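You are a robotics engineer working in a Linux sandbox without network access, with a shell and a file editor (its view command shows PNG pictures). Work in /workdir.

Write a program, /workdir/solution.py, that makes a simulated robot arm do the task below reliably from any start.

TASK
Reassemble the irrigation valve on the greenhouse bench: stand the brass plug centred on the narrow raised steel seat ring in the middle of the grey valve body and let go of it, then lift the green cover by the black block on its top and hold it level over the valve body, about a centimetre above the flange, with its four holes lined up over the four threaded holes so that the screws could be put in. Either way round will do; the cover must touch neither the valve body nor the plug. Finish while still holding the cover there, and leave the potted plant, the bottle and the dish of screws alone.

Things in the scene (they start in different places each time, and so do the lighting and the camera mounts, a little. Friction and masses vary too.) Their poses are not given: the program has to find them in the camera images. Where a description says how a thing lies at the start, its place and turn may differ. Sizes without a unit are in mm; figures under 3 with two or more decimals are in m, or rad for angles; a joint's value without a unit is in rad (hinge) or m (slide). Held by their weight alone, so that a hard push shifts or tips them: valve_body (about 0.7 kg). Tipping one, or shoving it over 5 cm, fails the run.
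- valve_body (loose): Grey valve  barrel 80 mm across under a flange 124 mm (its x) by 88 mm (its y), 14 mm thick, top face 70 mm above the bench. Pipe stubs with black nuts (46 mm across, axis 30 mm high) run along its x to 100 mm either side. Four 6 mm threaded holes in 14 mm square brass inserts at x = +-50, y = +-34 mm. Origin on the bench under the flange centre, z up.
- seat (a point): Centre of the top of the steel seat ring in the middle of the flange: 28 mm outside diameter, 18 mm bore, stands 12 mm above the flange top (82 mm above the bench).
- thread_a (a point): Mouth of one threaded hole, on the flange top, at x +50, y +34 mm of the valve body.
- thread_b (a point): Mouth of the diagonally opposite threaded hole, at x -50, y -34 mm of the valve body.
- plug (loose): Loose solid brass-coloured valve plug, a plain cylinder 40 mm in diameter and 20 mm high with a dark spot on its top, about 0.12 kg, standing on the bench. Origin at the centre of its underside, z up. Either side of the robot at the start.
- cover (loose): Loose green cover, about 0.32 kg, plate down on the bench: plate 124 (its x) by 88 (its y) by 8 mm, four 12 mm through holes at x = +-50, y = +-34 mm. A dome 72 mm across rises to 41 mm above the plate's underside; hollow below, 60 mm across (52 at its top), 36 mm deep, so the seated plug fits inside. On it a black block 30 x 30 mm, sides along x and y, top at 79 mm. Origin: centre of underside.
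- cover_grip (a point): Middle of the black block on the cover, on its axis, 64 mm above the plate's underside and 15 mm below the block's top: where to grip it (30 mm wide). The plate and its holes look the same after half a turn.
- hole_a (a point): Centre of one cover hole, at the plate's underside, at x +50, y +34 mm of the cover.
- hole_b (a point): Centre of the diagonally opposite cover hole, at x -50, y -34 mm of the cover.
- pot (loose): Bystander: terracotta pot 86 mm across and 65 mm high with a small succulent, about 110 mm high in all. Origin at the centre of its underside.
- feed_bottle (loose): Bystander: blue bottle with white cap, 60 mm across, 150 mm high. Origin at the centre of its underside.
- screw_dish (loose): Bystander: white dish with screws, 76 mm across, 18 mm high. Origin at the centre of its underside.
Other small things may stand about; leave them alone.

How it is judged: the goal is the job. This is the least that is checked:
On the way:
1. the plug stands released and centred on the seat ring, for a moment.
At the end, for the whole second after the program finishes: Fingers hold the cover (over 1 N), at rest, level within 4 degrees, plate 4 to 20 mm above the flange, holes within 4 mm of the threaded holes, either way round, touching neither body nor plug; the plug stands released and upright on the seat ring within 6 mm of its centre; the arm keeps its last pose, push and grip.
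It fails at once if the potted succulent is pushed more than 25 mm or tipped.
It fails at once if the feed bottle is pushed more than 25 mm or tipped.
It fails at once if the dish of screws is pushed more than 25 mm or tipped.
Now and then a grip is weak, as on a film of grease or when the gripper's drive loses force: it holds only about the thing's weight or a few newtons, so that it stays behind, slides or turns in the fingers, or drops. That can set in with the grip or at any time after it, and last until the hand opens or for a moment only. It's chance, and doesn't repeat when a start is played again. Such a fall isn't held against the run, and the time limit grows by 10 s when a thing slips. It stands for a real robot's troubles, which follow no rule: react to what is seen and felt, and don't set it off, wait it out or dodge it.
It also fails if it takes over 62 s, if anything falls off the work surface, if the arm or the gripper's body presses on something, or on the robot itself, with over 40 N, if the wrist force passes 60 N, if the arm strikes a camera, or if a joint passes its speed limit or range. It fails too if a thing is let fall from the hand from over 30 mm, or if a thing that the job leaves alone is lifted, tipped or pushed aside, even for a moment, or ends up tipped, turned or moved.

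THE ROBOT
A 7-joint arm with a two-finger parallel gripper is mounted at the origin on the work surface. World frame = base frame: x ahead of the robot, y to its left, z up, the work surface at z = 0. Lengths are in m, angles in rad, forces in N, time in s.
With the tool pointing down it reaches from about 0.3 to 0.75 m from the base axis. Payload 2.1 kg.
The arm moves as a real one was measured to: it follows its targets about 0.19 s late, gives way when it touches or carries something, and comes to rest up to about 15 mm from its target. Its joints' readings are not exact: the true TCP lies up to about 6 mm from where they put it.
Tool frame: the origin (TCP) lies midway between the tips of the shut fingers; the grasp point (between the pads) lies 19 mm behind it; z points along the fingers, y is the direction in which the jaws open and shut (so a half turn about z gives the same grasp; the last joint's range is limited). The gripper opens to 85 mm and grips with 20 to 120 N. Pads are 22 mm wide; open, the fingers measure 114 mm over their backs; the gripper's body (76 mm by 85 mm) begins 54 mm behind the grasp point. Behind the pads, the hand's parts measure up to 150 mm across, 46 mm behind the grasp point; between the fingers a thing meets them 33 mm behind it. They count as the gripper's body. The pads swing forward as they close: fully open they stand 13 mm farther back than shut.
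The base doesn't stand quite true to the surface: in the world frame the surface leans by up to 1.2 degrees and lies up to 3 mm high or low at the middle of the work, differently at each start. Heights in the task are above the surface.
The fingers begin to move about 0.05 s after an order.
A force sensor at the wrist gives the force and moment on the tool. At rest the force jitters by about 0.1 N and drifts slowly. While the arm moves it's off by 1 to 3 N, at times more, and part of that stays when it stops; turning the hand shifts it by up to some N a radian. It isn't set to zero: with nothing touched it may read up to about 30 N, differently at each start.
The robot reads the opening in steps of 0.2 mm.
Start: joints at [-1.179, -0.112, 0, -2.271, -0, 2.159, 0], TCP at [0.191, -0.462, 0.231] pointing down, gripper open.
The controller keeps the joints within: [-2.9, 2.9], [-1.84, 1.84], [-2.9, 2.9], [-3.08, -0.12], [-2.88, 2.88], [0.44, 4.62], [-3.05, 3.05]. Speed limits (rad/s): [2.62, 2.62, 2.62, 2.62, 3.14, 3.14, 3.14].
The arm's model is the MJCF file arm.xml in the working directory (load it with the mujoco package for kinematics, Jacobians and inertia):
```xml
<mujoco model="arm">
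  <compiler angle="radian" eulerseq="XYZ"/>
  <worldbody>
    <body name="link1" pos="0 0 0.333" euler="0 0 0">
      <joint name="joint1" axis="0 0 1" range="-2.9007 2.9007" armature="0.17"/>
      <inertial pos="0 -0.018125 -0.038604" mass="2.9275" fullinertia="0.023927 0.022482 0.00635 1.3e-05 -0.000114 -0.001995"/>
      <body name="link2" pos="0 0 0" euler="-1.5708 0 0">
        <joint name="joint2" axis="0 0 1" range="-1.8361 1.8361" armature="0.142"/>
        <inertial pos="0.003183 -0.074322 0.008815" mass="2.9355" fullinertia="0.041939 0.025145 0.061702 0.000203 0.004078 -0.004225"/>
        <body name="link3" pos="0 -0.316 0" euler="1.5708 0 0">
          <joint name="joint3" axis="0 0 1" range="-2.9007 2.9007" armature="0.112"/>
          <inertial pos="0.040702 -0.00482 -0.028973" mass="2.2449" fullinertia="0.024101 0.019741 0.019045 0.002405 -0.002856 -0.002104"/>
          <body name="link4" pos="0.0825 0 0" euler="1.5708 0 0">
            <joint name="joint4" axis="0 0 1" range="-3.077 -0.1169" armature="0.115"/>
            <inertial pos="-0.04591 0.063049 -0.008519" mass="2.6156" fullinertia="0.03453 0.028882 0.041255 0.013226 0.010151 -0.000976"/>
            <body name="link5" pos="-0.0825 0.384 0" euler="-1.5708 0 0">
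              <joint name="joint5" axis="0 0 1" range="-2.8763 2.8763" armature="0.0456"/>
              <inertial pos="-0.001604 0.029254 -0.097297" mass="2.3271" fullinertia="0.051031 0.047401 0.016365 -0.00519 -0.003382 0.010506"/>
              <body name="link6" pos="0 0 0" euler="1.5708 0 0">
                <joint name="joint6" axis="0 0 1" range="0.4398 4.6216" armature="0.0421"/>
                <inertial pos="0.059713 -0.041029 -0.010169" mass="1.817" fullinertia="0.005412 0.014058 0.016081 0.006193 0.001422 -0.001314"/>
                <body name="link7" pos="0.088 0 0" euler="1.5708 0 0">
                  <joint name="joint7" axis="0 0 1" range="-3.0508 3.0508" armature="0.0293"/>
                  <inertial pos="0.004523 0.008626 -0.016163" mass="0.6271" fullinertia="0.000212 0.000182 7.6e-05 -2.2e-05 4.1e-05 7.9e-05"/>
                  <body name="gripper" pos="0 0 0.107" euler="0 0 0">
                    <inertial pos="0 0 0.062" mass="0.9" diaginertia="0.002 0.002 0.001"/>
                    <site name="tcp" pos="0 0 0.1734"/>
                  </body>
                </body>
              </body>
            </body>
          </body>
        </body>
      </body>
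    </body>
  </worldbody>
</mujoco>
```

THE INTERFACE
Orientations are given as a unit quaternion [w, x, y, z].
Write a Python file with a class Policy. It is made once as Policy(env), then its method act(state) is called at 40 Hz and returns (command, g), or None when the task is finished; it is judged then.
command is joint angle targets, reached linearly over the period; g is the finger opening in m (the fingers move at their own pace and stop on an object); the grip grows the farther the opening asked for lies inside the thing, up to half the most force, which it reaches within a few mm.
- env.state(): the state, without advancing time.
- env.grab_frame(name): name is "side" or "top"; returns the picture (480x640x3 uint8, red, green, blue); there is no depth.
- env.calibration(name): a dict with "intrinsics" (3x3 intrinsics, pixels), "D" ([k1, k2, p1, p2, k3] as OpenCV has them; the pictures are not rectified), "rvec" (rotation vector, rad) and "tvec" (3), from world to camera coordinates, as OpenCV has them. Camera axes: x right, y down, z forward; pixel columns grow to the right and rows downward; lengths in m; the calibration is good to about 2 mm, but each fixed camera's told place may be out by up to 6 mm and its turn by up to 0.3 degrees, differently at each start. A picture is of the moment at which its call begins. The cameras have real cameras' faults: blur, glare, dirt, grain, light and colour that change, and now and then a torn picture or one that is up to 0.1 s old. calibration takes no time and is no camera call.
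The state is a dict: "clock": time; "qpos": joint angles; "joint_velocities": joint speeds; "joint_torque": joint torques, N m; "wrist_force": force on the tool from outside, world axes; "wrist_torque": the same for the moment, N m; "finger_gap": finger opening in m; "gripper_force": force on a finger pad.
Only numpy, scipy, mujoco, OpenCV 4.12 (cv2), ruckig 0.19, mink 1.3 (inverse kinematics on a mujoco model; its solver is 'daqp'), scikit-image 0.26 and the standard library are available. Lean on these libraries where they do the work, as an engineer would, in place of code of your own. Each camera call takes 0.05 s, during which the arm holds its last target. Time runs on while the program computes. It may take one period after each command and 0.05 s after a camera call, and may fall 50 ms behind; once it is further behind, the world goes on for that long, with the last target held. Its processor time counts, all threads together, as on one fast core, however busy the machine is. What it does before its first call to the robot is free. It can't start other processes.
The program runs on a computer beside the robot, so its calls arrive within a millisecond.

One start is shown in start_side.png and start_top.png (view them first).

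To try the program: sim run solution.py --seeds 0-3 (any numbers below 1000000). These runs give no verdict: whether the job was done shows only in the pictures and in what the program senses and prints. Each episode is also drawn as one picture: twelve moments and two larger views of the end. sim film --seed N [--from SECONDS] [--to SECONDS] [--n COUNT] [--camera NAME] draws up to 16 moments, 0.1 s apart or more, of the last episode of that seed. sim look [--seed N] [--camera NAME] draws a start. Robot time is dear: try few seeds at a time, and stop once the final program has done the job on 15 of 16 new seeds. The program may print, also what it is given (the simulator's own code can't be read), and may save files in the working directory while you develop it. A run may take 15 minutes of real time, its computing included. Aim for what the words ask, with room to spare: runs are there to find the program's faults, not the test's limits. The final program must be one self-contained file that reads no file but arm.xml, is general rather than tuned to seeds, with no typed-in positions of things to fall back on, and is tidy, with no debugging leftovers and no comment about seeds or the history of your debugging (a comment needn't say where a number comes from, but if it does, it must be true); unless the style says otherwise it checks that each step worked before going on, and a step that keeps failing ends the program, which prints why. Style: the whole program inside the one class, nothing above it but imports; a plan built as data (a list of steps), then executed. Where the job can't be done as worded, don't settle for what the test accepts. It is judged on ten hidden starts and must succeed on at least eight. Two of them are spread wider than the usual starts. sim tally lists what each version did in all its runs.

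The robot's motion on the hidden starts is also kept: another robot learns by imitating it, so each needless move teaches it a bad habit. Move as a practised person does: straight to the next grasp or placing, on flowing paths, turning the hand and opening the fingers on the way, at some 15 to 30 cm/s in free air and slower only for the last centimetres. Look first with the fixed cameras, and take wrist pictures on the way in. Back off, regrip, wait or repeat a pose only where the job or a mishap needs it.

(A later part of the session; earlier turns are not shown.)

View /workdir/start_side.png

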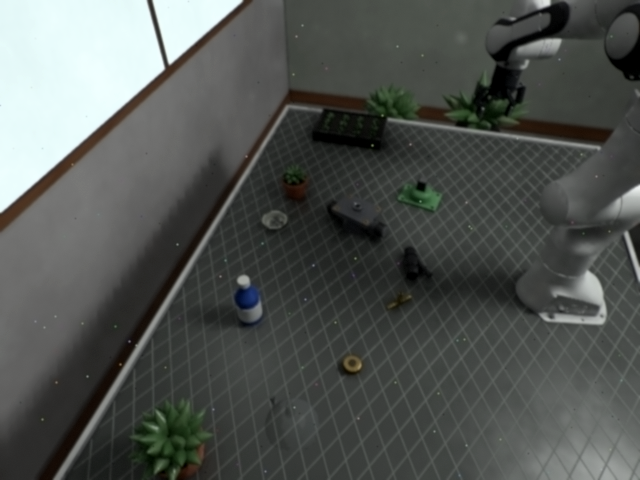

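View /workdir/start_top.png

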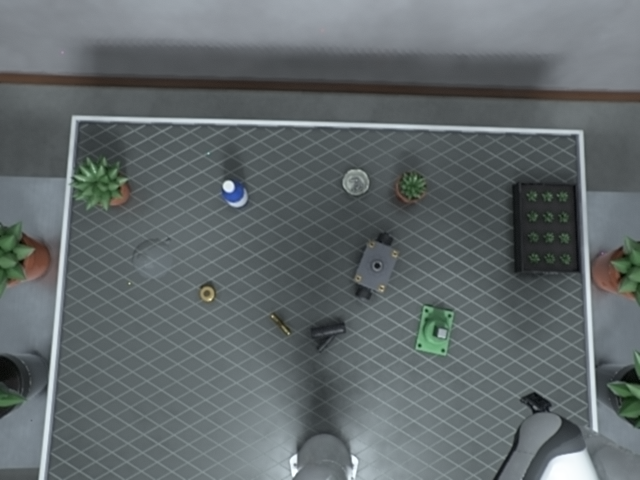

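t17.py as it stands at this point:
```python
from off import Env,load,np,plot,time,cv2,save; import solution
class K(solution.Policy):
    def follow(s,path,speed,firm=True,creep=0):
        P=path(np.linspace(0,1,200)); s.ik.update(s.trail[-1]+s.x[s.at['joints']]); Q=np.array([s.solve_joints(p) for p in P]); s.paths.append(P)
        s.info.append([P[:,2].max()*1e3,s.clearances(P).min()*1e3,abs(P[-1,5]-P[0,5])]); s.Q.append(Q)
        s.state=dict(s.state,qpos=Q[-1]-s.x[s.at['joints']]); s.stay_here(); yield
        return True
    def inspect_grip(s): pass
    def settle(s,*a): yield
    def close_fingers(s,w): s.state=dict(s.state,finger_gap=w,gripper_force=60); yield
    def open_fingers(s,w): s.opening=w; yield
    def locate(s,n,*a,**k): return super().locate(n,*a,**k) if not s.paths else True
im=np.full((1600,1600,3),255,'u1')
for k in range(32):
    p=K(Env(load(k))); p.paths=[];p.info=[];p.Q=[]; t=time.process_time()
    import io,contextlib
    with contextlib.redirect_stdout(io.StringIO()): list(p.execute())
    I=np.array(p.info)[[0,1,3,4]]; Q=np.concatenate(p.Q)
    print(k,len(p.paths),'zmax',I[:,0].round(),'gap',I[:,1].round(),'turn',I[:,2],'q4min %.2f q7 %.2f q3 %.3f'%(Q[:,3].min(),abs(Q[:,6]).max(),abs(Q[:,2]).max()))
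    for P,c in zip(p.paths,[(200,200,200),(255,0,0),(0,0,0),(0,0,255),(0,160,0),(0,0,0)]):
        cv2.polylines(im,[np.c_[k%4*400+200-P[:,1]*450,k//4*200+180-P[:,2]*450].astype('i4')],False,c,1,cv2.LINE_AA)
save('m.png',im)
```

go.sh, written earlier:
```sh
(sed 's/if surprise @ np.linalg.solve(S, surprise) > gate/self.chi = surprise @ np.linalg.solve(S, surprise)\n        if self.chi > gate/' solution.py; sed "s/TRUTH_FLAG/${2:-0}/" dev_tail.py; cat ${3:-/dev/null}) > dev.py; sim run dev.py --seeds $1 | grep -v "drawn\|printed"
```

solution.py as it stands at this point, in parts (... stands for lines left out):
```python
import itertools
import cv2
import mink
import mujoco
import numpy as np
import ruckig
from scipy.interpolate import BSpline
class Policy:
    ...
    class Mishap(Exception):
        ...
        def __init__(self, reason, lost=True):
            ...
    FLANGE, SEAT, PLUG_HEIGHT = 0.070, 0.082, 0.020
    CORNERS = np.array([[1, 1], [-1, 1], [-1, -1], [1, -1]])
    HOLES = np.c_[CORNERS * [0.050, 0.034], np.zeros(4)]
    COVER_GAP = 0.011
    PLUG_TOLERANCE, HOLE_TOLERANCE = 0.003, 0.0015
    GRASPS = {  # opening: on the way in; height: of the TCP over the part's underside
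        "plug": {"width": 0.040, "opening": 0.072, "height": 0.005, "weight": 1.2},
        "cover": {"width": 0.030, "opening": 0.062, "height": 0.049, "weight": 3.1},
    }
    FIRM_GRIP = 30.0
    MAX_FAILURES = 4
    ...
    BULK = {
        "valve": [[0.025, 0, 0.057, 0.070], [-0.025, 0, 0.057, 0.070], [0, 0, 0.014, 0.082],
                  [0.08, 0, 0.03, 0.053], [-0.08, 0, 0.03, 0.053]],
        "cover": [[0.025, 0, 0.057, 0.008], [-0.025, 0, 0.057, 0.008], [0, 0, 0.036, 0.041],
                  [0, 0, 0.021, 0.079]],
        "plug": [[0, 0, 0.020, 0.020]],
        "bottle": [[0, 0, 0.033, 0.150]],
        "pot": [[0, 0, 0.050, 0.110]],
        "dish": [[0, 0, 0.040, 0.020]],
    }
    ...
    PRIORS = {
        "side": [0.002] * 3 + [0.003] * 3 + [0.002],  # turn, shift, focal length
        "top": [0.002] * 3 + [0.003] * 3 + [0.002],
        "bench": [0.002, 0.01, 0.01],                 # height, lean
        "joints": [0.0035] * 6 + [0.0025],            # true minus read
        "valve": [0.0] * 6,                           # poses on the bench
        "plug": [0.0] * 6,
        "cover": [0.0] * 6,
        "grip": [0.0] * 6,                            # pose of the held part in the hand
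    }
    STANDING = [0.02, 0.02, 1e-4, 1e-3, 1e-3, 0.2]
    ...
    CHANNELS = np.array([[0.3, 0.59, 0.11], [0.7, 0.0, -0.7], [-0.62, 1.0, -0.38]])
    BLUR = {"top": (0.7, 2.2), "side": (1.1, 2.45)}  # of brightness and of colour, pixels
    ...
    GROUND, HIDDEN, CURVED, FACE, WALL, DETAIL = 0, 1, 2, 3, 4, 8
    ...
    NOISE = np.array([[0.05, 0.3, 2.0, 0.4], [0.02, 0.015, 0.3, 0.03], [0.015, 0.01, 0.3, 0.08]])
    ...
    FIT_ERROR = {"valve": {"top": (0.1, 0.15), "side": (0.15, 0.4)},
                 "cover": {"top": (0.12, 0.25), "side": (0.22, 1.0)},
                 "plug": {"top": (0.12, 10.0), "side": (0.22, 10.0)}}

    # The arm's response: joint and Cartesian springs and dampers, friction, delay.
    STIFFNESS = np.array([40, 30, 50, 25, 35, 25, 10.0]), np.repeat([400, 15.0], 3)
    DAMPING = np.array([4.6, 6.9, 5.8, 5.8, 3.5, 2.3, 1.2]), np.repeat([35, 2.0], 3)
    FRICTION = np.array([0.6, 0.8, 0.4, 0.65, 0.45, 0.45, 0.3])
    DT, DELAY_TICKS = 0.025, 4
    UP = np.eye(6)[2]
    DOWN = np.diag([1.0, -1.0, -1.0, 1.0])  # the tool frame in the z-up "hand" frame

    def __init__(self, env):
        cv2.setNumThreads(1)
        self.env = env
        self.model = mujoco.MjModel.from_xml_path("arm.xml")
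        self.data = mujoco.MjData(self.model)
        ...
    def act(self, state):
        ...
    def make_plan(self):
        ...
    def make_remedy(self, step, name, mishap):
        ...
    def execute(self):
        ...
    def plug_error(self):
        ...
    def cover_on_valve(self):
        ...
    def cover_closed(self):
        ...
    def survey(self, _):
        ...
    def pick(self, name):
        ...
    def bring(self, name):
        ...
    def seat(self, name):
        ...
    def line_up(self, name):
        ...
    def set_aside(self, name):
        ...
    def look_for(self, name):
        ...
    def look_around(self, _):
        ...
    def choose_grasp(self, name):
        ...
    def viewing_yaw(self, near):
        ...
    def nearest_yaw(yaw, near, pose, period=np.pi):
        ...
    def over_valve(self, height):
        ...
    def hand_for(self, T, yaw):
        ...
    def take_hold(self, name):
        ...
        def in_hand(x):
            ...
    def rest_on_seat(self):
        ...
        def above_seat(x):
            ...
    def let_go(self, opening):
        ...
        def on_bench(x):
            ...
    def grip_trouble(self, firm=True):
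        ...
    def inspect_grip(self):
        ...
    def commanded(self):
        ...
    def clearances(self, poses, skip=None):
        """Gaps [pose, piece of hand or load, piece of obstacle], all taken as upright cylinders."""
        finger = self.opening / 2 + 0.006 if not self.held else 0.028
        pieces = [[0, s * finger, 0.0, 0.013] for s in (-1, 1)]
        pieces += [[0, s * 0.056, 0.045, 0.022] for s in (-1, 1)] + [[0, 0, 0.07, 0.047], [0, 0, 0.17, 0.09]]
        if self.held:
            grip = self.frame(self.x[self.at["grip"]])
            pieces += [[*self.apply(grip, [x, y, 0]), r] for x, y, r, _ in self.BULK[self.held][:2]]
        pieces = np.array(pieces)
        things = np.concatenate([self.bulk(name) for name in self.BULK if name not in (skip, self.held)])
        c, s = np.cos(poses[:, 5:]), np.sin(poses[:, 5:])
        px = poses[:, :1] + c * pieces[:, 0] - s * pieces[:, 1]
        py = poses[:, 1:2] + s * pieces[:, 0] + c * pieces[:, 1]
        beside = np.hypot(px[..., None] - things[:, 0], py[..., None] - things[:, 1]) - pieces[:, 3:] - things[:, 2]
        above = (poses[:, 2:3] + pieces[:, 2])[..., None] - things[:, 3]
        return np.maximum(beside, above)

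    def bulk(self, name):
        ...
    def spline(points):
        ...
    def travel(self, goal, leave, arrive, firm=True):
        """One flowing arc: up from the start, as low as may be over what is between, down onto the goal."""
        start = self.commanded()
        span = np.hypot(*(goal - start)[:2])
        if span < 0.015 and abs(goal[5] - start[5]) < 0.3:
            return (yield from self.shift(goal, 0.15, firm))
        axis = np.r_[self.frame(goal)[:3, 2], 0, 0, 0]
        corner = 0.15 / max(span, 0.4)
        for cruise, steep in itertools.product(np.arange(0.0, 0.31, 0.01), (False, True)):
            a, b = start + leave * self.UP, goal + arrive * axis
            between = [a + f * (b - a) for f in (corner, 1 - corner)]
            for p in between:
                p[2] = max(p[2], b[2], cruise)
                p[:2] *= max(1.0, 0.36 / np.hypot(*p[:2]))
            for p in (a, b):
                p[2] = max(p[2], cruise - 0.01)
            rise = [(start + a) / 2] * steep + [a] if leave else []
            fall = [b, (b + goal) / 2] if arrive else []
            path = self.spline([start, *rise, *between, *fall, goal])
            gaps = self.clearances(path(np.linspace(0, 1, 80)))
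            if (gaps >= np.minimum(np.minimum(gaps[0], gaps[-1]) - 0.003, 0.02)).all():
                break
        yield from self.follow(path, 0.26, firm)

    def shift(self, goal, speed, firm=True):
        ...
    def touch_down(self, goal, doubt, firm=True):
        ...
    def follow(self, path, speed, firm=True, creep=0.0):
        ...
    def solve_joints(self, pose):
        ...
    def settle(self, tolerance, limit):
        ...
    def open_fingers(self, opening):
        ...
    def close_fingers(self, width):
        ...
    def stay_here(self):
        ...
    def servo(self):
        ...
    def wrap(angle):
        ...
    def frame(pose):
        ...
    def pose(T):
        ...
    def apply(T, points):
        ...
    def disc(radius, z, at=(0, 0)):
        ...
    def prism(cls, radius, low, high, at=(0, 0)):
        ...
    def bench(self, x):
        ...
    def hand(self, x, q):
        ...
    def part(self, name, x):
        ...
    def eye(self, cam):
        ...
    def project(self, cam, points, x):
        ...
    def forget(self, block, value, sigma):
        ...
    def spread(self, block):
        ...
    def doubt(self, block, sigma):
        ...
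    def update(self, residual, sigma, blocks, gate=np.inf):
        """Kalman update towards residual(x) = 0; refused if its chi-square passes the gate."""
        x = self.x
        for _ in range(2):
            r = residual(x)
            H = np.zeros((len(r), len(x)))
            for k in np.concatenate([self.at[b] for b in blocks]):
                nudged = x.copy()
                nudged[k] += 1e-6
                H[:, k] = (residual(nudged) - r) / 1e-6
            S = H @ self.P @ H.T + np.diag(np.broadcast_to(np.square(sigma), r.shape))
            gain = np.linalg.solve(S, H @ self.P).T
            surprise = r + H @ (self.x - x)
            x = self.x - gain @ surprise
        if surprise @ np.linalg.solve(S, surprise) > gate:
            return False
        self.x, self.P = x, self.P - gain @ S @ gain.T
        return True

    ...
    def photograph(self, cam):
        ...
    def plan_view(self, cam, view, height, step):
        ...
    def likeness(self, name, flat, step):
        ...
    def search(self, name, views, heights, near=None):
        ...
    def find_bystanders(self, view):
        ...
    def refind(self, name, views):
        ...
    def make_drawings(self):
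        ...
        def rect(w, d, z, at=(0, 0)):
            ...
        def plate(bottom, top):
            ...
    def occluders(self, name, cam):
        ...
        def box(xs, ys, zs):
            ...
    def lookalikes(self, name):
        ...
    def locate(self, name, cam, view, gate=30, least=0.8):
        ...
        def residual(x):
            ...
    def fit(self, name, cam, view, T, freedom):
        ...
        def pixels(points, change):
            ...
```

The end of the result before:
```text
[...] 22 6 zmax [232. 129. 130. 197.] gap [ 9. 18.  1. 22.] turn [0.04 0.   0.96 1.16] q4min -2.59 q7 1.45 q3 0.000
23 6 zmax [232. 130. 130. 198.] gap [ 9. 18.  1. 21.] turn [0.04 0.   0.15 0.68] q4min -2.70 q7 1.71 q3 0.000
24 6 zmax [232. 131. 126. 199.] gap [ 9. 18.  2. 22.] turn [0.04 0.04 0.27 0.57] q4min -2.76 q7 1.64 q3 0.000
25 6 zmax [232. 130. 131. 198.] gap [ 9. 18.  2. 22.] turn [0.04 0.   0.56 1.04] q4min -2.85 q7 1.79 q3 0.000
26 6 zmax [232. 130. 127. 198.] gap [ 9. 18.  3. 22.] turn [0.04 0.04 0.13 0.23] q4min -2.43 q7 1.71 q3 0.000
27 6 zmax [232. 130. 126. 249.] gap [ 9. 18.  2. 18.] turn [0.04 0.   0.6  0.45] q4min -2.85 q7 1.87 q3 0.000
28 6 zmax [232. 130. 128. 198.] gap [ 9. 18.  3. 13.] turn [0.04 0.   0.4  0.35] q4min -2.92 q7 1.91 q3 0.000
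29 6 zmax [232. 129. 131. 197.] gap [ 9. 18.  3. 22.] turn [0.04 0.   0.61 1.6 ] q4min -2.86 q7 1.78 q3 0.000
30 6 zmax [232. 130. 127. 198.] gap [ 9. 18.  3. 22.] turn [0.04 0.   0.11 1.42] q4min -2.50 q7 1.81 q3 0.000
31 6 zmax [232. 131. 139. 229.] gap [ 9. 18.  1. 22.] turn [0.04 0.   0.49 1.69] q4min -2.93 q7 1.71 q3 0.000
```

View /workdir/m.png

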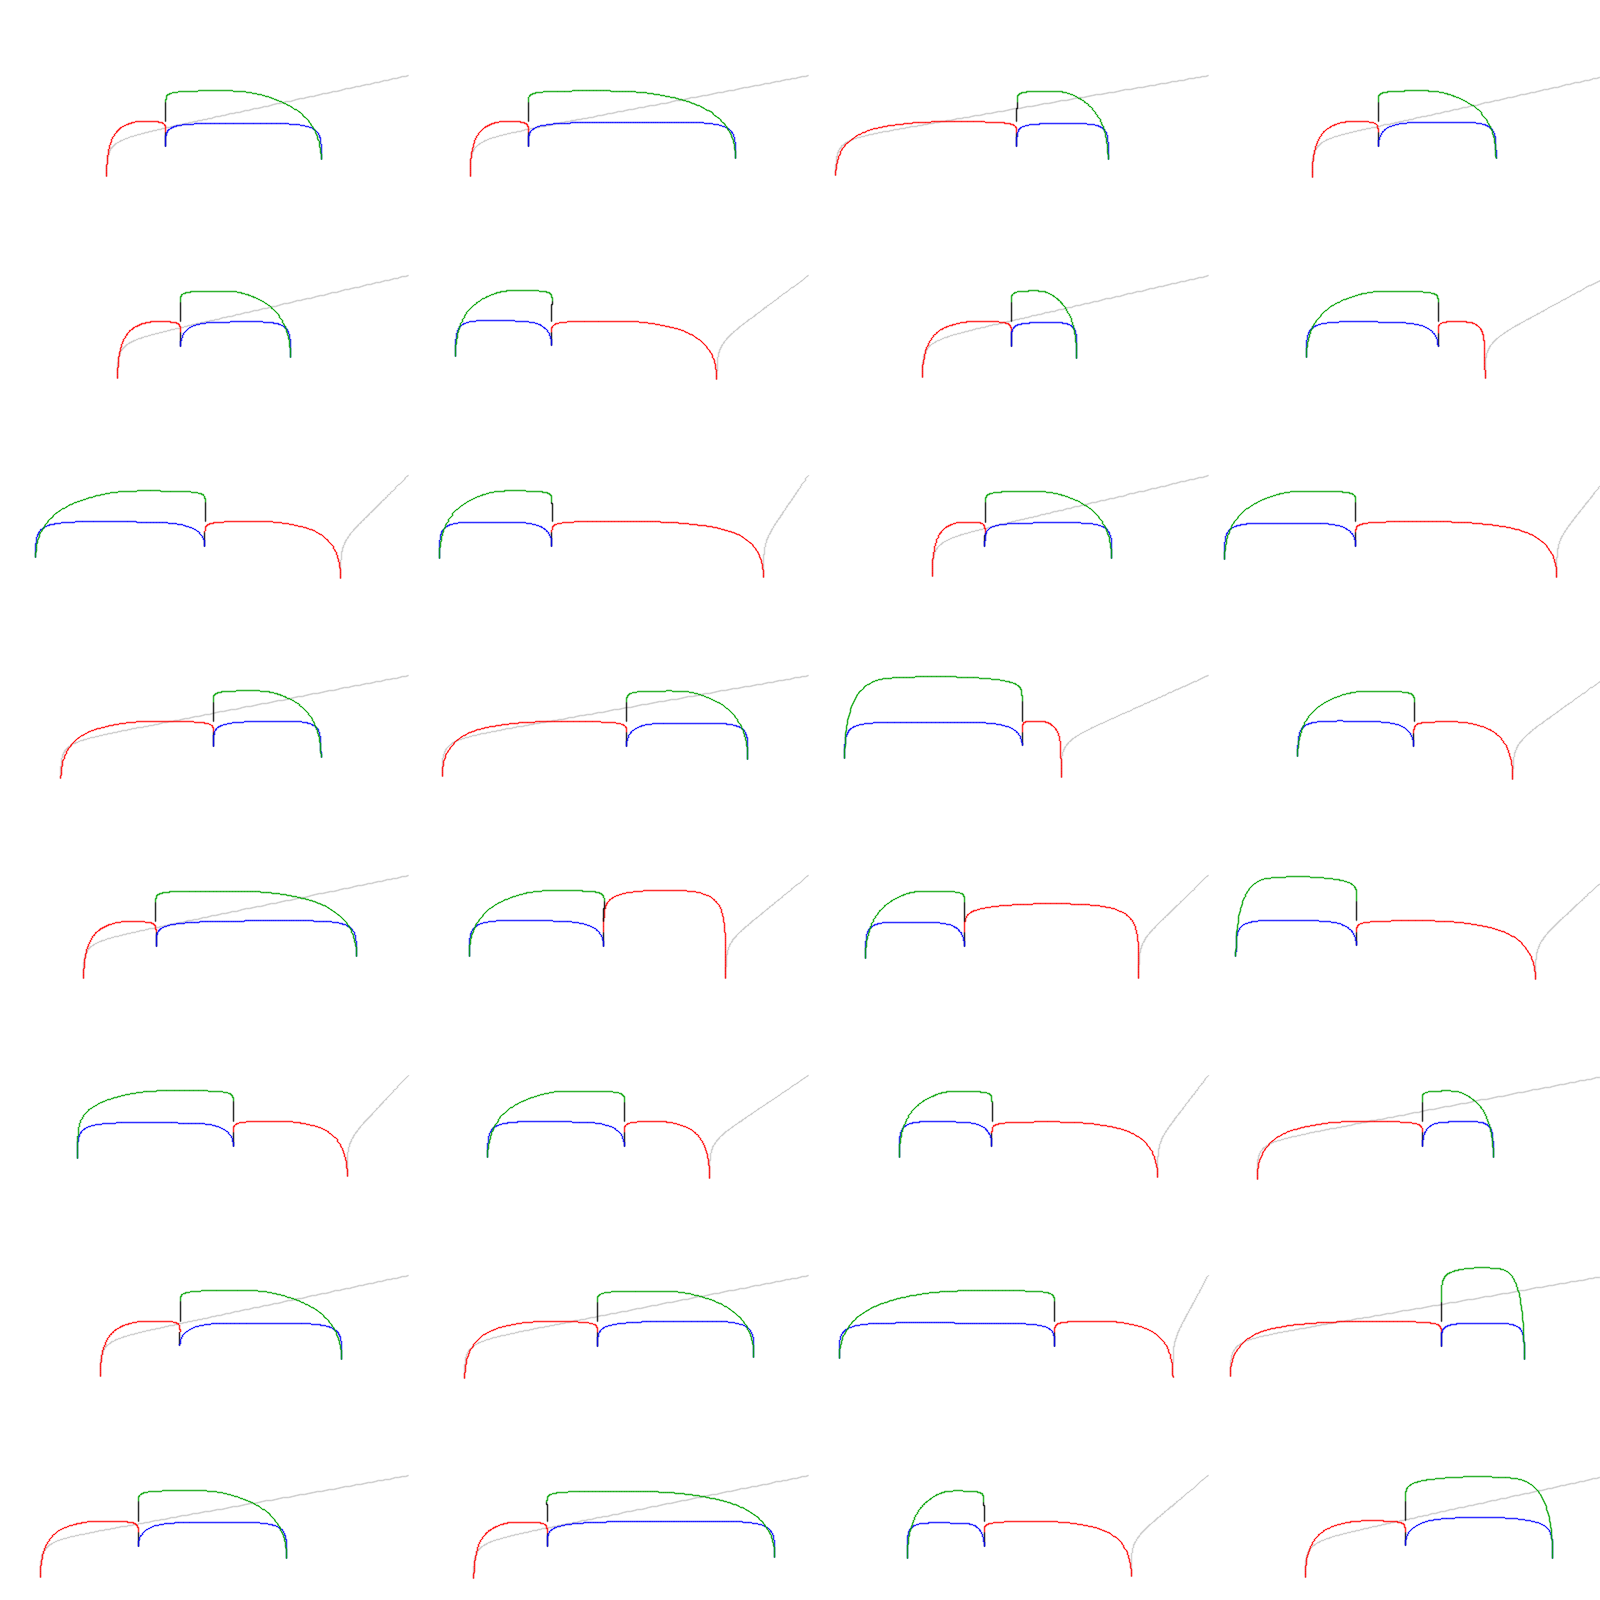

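```bash
cd /workdir; python - <<'E'
s=open('solution.py').read()
def rep(a,b):
    global s
    assert s.count(a)==1,(s.count(a),a); s=s.replace(a,b)
rep("for f in (corner, 1 - corner)]","for f in (corner, 0.5, 1 - corner)]")
rep("                p[:2] *= max(1.0, 0.36 / np.hypot(*p[:2]))\n","                p[:2] *= max(1.0, self.INNER_REACH / np.hypot(*p[:2]))\n")
rep("corner = 0.15 / max(span, 0.4)","corner = 0.15 / max(span, 0.45)")
rep("    DT, DELAY_TICKS = 0.025, 4\n","    DT, DELAY_TICKS = 0.025, 4\n    INNER_REACH = 0.35\n")
rep('''        finger = self.opening / 2 + 0.006 if not self.held else 0.028
        pieces = [[0, s * finger, 0.0, 0.013] for s in (-1, 1)]
''','''        finger = self.opening / 2 + (0.013 if self.held else 0.008)
        pieces = [[x, s * finger, 0.0, 0.008] for x in (-0.005, 0.005) for s in (-1, 1)]  # x, y, bottom, radius
''')
open('solution.py','w').write(s)
E
OMP_NUM_THREADS=1 python t17.py | cut -c1-130; sh go.sh 10 1
```

```text
0 6 zmax [232. 130. 140. 198.] gap [16. 18.  5. 22.] turn [0.04 0.   0.18 1.02] q4min -2.77 q7 2.16 q3 0.000
1 6 zmax [232. 130. 128. 198.] gap [16. 18.  5. 22.] turn [0.04 0.   0.24 0.34] q4min -2.89 q7 1.86 q3 0.000
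2 6 zmax [232. 140. 125. 197.] gap [16. 18.  5. 22.] turn [0.04 0.   0.46 0.36] q4min -2.78 q7 1.80 q3 0.000
3 6 zmax [232. 130. 129. 198.] gap [16. 18.  5. 22.] turn [0.04 0.03 0.19 0.64] q4min -2.74 q7 1.58 q3 0.000
4 6 zmax [232. 130. 129. 198.] gap [16. 18.  5. 22.] turn [0.04 0.   0.54 0.28] q4min -2.70 q7 1.57 q3 0.000
5 6 zmax [232. 131. 132. 199.] gap [16. 18.  5. 22.] turn [0.04 0.   0.11 0.46] q4min -2.60 q7 1.98 q3 0.000
6 6 zmax [232. 130. 127. 198.] gap [16. 18.  5. 22.] turn [0.04 0.   0.79 1.42] q4min -2.87 q7 1.79 q3 0.000
7 6 zmax [232. 129. 129. 197.] gap [ 5.  5.  5. 22.] turn [0.22 0.   0.78 0.69] q4min -2.55 q7 2.69 q3 0.000
8 6 zmax [232. 130. 129. 198.] gap [16. 18.  5. 22.] turn [0.04 0.   0.03 1.07] q4min -2.34 q7 1.84 q3 0.000
9 6 zmax [232. 130. 129. 198.] gap [16. 18.  5. 22.] turn [0.04 0.02 0.93 0.98] q4min -2.48 q7 1.50 q3 0.000
10 6 zmax [232. 129. 140. 197.] gap [16. 18.  5. 22.] turn [0.04 0.   0.07 0.94] q4min -2.83 q7 1.52 q3 0.000
11 6 zmax [232. 130. 126. 197.] gap [16. 18.  5. 22.] turn [0.04 0.01 0.14 0.94] q4min -2.44 q7 2.25 q3 0.000
12 6 zmax [232. 130. 131. 198.] gap [16. 18.  5. 22.] turn [0.04 0.   0.52 0.16] q4min -2.81 q7 1.85 q3 0.000
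13 6 zmax [232. 130. 126. 198.] gap [16. 18.  5. 22.] turn [0.04 0.   0.48 0.1 ] q4min -2.85 q7 1.87 q3 0.000
14 6 zmax [232. 140. 128. 220.] gap [16. 18.  5. 19.] turn [1.26 1.   0.61 1.19] q4min -2.45 q7 2.20 q3 0.000
15 6 zmax [232. 129. 131. 197.] gap [16. 18.  5. 22.] turn [0.04 0.02 0.27 0.51] q4min -2.47 q7 1.41 q3 0.000
16 6 zmax [232. 130. 140. 198.] gap [16. 18.  5. 22.] turn [0.04 0.   0.18 0.89] q4min -2.73 q7 1.67 q3 0.000
17 6 zmax [232. 240. 132. 198.] gap [ 7.  7.  5. 22.] turn [0.74 0.31 0.49 0.59] q4min -2.37 q7 1.68 q3 0.000
18 6 zmax [232. 190. 129. 197.] gap [16. 17.  5. 22.] turn [0.04 0.   0.59 0.22] q4min -2.40 q7 1.38 q3 0.000
19 6 zmax [232. 131. 133. 230.] gap [16. 18.  5. 21.] turn [0.04 0.   0.62 0.17] q4min -2.51 q7 2.42 q3 0.000
20 6 zmax [232. 130. 127. 198.] gap [16. 18.  5. 21.] turn [0.04 0.   0.27 0.06] q4min -2.32 q7 1.98 q3 0.000
21 6 zmax [232. 130. 130. 198.] gap [16. 18.  5. 22.] turn [0.57 0.13 0.44 0.77] q4min -2.32 q7 1.62 q3 0.000
22 6 zmax [232. 129. 130. 197.] gap [16. 18.  5. 22.] turn [0.04 0.   0.96 1.16] q4min -2.59 q7 1.45 q3 0.000
23 6 zmax [232. 130. 130. 198.] gap [16. 18.  5. 22.] turn [0.04 0.   0.15 0.68] q4min -2.70 q7 1.71 q3 0.000
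24 6 zmax [232. 131. 126. 199.] gap [16. 18.  5. 22.] turn [0.04 0.04 0.27 0.57] q4min -2.76 q7 1.64 q3 0.000
25 6 zmax [232. 130. 140. 198.] gap [16. 18.  5. 22.] turn [0.04 0.   0.56 1.04] q4min -2.83 q7 1.79 q3 0.000
26 6 zmax [232. 130. 127. 198.] gap [16. 18.  5. 22.] turn [0.04 0.04 0.13 0.23] q4min -2.43 q7 1.71 q3 0.000
27 6 zmax [232. 130. 140. 250.] gap [16. 18.  5. 19.] turn [0.04 0.   0.6  0.45] q4min -2.84 q7 1.87 q3 0.000
28 6 zmax [232. 130. 128. 198.] gap [16. 18.  5. 13.] turn [0.04 0.   0.4  0.35] q4min -2.86 q7 1.91 q3 0.000
29 6 zmax [232. 129. 140. 197.] gap [16. 18.  5. 22.] turn [0.04 0.   0.61 1.6 ] q4min -2.84 q7 1.78 q3 0.000
30 6 zmax [232. 130. 127. 198.] gap [16. 18.  5. 22.] turn [0.04 0.   0.11 1.42] q4min -2.50 q7 1.81 q3 0.000
31 6 zmax [232. 131. 140. 230.] gap [16. 18.  5. 22.] turn [0.04 0.   0.49 1.69] q4min -2.89 q7 1.71 q3 0.000
seed 10: ran (21.54 s, 0.22 s of it while the program computed)
  peaks (forces smoothed over 0.04 s; joint_speed as a share of its limit): {'wrist_N': 5.58, 'joint_speed': 0.34}
      6.77 plug side ok=1 m=0.99 chi=2.8 moved [-1.43  0.14 -1.9 ] rel [ -1.54  -0.98  97.84   0.09   0.12 -49.48] grip [ 1.81 -3.39 -0.  ] F 60
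      contact at 81.4
      7.72 plug side ok=1 m=0.99 chi=0.5 moved [ 0.36  0.29 -0.06] rel [  0.45   0.88  81.89   0.11  -0.4  -49.23] grip [ 2.05 -3.39 -0.  ] F 0
      TRUTH plug [0.47 1.12] m=1.00
      14.07 cover side ok=1 m=0.99 chi=1.8 moved [ 3.11 -0.62 -0.28] rel [  2.79   2.43 123.82  -0.25  -0.02   0.11] grip [  3.41 -49.1    0.01] F 60
      15.54 cover side ok=1 m=0.98 chi=0.5 moved [ 0.13 -0.33  0.12] rel [ 0.5  -0.59 81.05 -0.01 -0.01 -0.04] grip [  3.61 -49.     0.02] F 60
    Holding the cover 11.1 mm up, holes within 0.8 mm (estimated).
      TRUTH cover xy [ 0.91 -0.91] gap 11.8 yaw 0.25 m=0.98  worst hole 1.5
    /workdir/logs/1799215625_2662.pkl
1 run
```

```bash
cd /workdir; python - <<'E'
s=open('solution.py').read()
def rep(a,b):
    global s
    assert s.count(a)==1,(s.count(a),a); s=s.replace(a,b)
rep('''        for cruise, steep in itertools.product(np.arange(0.0, 0.31, 0.01), (False, True)):
            a, b = start + leave * self.UP, goal + arrive * axis
            between = [a + f * (b - a) for f in (corner, 0.5, 1 - corner)]
            for p in between:
                p[2] = max(p[2], b[2], cruise)
''','''        sideways = np.r_[start[1] - goal[1], goal[0] - start[0], 0, 0, 0, 0] / max(span, 0.1)
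        for higher, swerve, steep in itertools.product(np.arange(0, 0.2, 0.015), (0, 0.035, -0.035), (False, True)):
            a, b = start + leave * self.UP, goal + arrive * axis
            cruise = b[2] + higher
            between = [a + f * (b - a) + swerve * sideways for f in (corner, 0.5, 1 - corner)]
            for p in between:
                p[2] = max(p[2], cruise)
''')
rep("up from the start, as low as may be over what is between,","up from the start, low over or round what is between,")
open('solution.py','w').write(s)
E
OMP_NUM_THREADS=1 python t17.py | cut -c1-70 | awk 'NR%1==0' | paste - - 
cat > inj.py <<'E'
class Policy(Policy):
    MODE=MODE_FLAG
    t0=None
    def act(s,st):
        n,where,kind=s.MODE; t=st['clock']
        if s.t0 is None and s.held==n:
            T=s.part(n,s.x); d=np.hypot(*(T[:2,3]-s.x[s.at['valve']][:2])); z=T[2,3]
            if {'lift':True,'mid':d<.26 and z>.06,'edge':d<.075,'near':d<.035,'hover':d<.008,'end':d<.008 and z<.09}[where]: s.t0=t; print('INJECT',s.MODE,'%.2f'%t)
        if s.t0 is not None and kind=='weak' and s.held==n and not getattr(s,'done',0): st=dict(st,gripper_force=8.)
        if s.t0 is not None and s.held is None: s.done=1
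        r=super().act(st)
        if r and s.t0 is not None and kind!='weak' and t-s.t0<kind: r=(r[0],s.GRASPS[n]['width']+.003)
        return r
E
cat > inj.sh <<'E'
f=dev_$1_$RANDOM.py
(sed 's/if surprise @ np.linalg.solve(S, surprise) > gate/self.chi = surprise @ np.linalg.solve(S, surprise)\n        if self.chi > gate/' solution.py; sed "s/TRUTH_FLAG/${3:-0}/;s#/workdir/logs#/workdir/ilogs#" dev_tail.py; sed "s/MODE_FLAG/$2/" inj.py) > $f; sim run $f --seeds $1 | grep -v "printed\|^1 run"; rm $f
E
mkdir -p ilogs; bash inj.sh 11 "('plug','lift',.8)"; bash inj.sh 12 "('cover','mid','weak')"
```

```text
0 6 zmax [232. 130. 125. 198.] gap [16. 18.  5. 22.] turn [0.04 0.   0	1 6 zmax [232. 130. 128. 198.] gap [16. 18.  5. 22.] turn [0.04 0.   0
2 6 zmax [232. 129. 125. 197.] gap [16. 18.  5. 22.] turn [0.04 0.   0	3 6 zmax [232. 130. 129. 198.] gap [16. 18.  5. 22.] turn [0.04 0.03 0
4 6 zmax [232. 130. 129. 198.] gap [16. 18.  5. 22.] turn [0.04 0.   0	5 6 zmax [232. 131. 132. 199.] gap [16. 18.  5. 22.] turn [0.04 0.   0
6 6 zmax [232. 130. 127. 198.] gap [16. 18.  5. 22.] turn [0.04 0.   0	7 6 zmax [232. 129. 129. 197.] gap [ 5.  5.  5. 22.] turn [0.22 0.   0
8 6 zmax [232. 130. 129. 198.] gap [16. 18.  5. 22.] turn [0.04 0.   0	9 6 zmax [232. 130. 129. 198.] gap [16. 18.  5. 22.] turn [0.04 0.02 0
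10 6 zmax [232. 129. 142. 197.] gap [16. 18.  5. 22.] turn [0.04 0.   	11 6 zmax [232. 130. 126. 197.] gap [16. 18.  5. 22.] turn [0.04 0.01 
12 6 zmax [232. 130. 131. 198.] gap [16. 18.  5. 22.] turn [0.04 0.   	13 6 zmax [232. 130. 126. 198.] gap [16. 18.  5. 22.] turn [0.04 0.   
14 6 zmax [232. 131. 128. 199.] gap [16. 18.  5. 19.] turn [1.26 1.   	15 6 zmax [232. 129. 131. 197.] gap [16. 18.  5. 22.] turn [0.04 0.02 
16 6 zmax [232. 130. 146. 198.] gap [16. 18.  5. 22.] turn [0.04 0.   	17 6 zmax [232. 220. 132. 198.] gap [ 7.  7.  5. 22.] turn [0.74 0.31 
18 6 zmax [232. 160. 129. 197.] gap [16. 18.  5. 22.] turn [0.04 0.   	19 6 zmax [232. 131. 133. 199.] gap [16. 18.  5. 22.] turn [0.04 0.   
20 6 zmax [232. 130. 127. 198.] gap [16. 18.  5. 22.] turn [0.04 0.   	21 6 zmax [232. 130. 130. 198.] gap [16. 18.  5. 22.] turn [0.57 0.13 
22 6 zmax [232. 129. 130. 197.] gap [16. 18.  5. 22.] turn [0.04 0.   	23 6 zmax [232. 130. 130. 198.] gap [16. 18.  5. 22.] turn [0.04 0.   
24 6 zmax [232. 131. 126. 199.] gap [16. 18.  5. 22.] turn [0.04 0.04 	25 6 zmax [232. 130. 146. 198.] gap [16. 18.  5. 22.] turn [0.04 0.   
26 6 zmax [232. 130. 127. 198.] gap [16. 18.  5. 22.] turn [0.04 0.04 	27 6 zmax [232. 130. 141. 243.] gap [16. 18.  5. 18.] turn [0.04 0.   
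28 6 zmax [232. 130. 128. 198.] gap [16. 18.  5. 13.] turn [0.04 0.   	29 6 zmax [232. 129. 131. 197.] gap [16. 18.  5. 22.] turn [0.04 0.   
30 6 zmax [232. 130. 127. 198.] gap [16. 18.  5. 22.] turn [0.04 0.   	31 6 zmax [232. 131. 143. 199.] gap [16. 18.  5. 22.] turn [0.04 0.   
seed 11: ran (23.21 s, 0.93 s of it while the program computed)
  peaks (forces smoothed over 0.04 s; joint_speed as a share of its limit): {'wrist_N': 11.25, 'joint_speed': 0.24}
    INJECT ('plug', 'lift', 0.8) 3.43
    3.6 s: bring plug: the grip has gone weak
      4.71 plug side ok=1 m=0.99 chi=0.4 moved [  1.57 -12.52   0.15] rel [ 200.56 -399.82    0.     -0.     -0.     26.81] grip [-0.34 -3.91  0.  ] F 0
      7.61 cover top ok=1 m=0.98 chi=0.2 moved [-1.33 -4.8   0.05] rel [-230.61  210.75   -0.01   -0.     -0.     53.78] grip [-0.41 -3.93  0.  ] F 0
      7.61 cover side ok=1 m=0.99 chi=0.1 moved [ 0.15 -0.11 -0.01] rel [-230.47  210.76   -0.01   -0.     -0.     53.8 ] grip [-0.37 -3.91  0.  ] F 0
      7.61 plug top ok=1 m=1.00 chi=0.1 moved [-1.79 -6.27  0.05] rel [ 200.17 -399.9     0.     -0.     -0.     26.56] grip [-0.5  -3.89  0.  ] F 0
      7.61 plug side ok=1 m=1.00 chi=0.5 moved [ 0.2   0.09 -0.08] rel [ 200.28 -399.75   -0.     -0.     -0.     26.68] grip [-0.5  -3.96  0.  ] F 0
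      7.61 valve top ok=1 m=0.99 chi=0.0 moved [ 0.42  0.13 -0.  ] rel [ 0.  0.  0. -0.  0. -0.] grip [-0.5  -3.96  0.  ] F 0
      7.61 valve side ok=1 m=0.98 chi=0.9 moved [-0.2  -0.25 -0.02] rel [ 0. -0. -0. -0.  0. -0.] grip [-0.53 -3.78  0.  ] F 0
      14.14 plug side ok=1 m=0.98 chi=2.5 moved [-1.17 -3.98  0.84] rel [ -0.61  -3.57 100.72  -0.42  -0.03 -43.66] grip [ 3.03 -0.89  0.  ] F 60
      contact at 82.3
      15.12 plug side ok=1 m=0.99 chi=0.5 moved [-0.36 -0.57  0.02] rel [  1.41  -0.27  82.05  -0.21  -0.42 -43.77] grip [ 3.35 -0.94  0.  ] F 0
      20.62 cover side ok=1 m=0.99 chi=1.4 moved [-1.57 -0.71 -0.95] rel [ -2.39   0.85 123.11  -0.11   0.13   0.14] grip [  1.89 -49.6   89.56] F 59
      21.69 cover side ok=1 m=0.98 chi=0.7 moved [-0.    0.13  0.07] rel [ 0.16  0.36 81.44  0.06  0.03 -0.03] grip [  1.84 -49.51  89.62] F 59
    Holding the cover 11.4 mm up, holes within 0.4 mm (estimated).
    /workdir/ilogs/1799215693_5116.pkl
seed 11 drawn, picture: /workdir/pics/film_57_11.png
seed 12: ran (28.01 s, 1.23 s of it while the program computed)
  peaks (forces smoothed over 0.04 s; joint_speed as a share of its limit): {'wrist_N': 10.0, 'joint_speed': 0.28}
      7.86 plug side ok=1 m=0.98 chi=5.2 moved [-0.93 -0.92 -3.16] rel [  0.18   1.14  98.07  -0.02   0.13 -51.07] grip [ 2.13 -5.5  -0.  ] F 60
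      contact at 81.9
      8.76 plug side ok=1 m=0.97 chi=0.3 moved [-0.45  0.22 -0.1 ] rel [ -0.59   1.25  81.94   0.03  -0.29 -50.97] grip [ 1.97 -5.24 -0.  ] F 0
    INJECT ('cover', 'mid', 'weak') 12.51
    12.9 s: bring cover: the grip has gone weak
      15.98 cover side ok=0 m=0.84 chi=-1.0 moved [0. 0. 0.] rel [ -39.18 -262.7     0.     -0.      0.    100.61] grip [  0.38 -49.03  89.54] F 0
      19.12 cover top ok=1 m=0.99 chi=0.4 moved [  4.51 -10.06   0.16] rel [ -20.53 -256.67    0.     -0.      0.      8.79] grip [  0.2  -48.99  89.54] F 0
      19.12 cover side ok=1 m=0.97 chi=0.1 moved [-0.04 -0.05  0.05] rel [ -20.5  -256.69    0.01   -0.      0.      8.78] grip [  0.22 -48.93  89.54] F 0
      19.12 plug top ok=1 m=0.98 chi=0.2 moved [ 0.22 -4.7   0.41] rel [ 1.03  1.04 70.34 -0.    0.   17.71] grip [  0.15 -48.93  89.54] F 0
      19.12 plug side ok=1 m=0.98 chi=1.0 moved [-1.58  0.84 10.77] rel [-0.68  1.23 81.13 -0.    0.   16.73] grip [  0.18 -48.98  89.54] F 0
      19.12 plug top ok=1 m=0.98 chi=0.2 moved [ 0.16 -0.   -0.01] rel [-0.52  1.28 81.12 -0.    0.   15.71] grip [  0.18 -48.97  89.54] F 0
      19.12 plug side ok=1 m=0.98 chi=0.6 moved [-0.13 -0.03  0.02] rel [-0.65  1.22 81.16 -0.    0.   14.71] grip [  0.17 -48.99  89.54] F 0
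      19.12 plug top ok=1 m=0.98 chi=0.2 moved [ 0.08 -0.01 -0.02] rel [-0.57  1.24 81.15 -0.    0.   13.73] grip [  0.17 -48.99  89.54] F 0
      19.12 plug side ok=1 m=0.98 chi=0.5 moved [-0.1  -0.03 -0.01] rel [-0.66  1.19 81.15 -0.    0.   12.74] grip [  0.17 -48.99  89.54] F 0
      19.12 valve top ok=1 m=0.98 chi=0.0 moved [-0.17 -0.17  0.  ] rel [ 0. -0. -0.  0.  0. -0.] grip [  0.17 -48.99  89.54] F 0
      19.12 valve side ok=1 m=0.96 chi=0.7 moved [0.18 0.04 0.03] rel [ 0.  0. -0.  0.  0.  0.] grip [  0.2  -49.01  89.54] F 0
      25.30 cover side ok=1 m=0.91 chi=4.7 moved [ 0.74  1.34 -0.8 ] rel [  0.17   0.15 123.82  -0.04   0.07  -0.15] grip [ -0.2  -49.7   89.52] F 60
      26.43 cover side ok=1 m=0.88 chi=0.3 moved [-0.25 -0.21  0.03] rel [ 0.06  0.38 81.36  0.07  0.   -0.05] grip [  0.12 -49.49  89.52] F 60
    Holding the cover 11.4 mm up, holes within 0.4 mm (estimated).
    /workdir/ilogs/1799215731_7627.pkl
seed 12 drawn, picture: /workdir/pics/film_58_12.png
```

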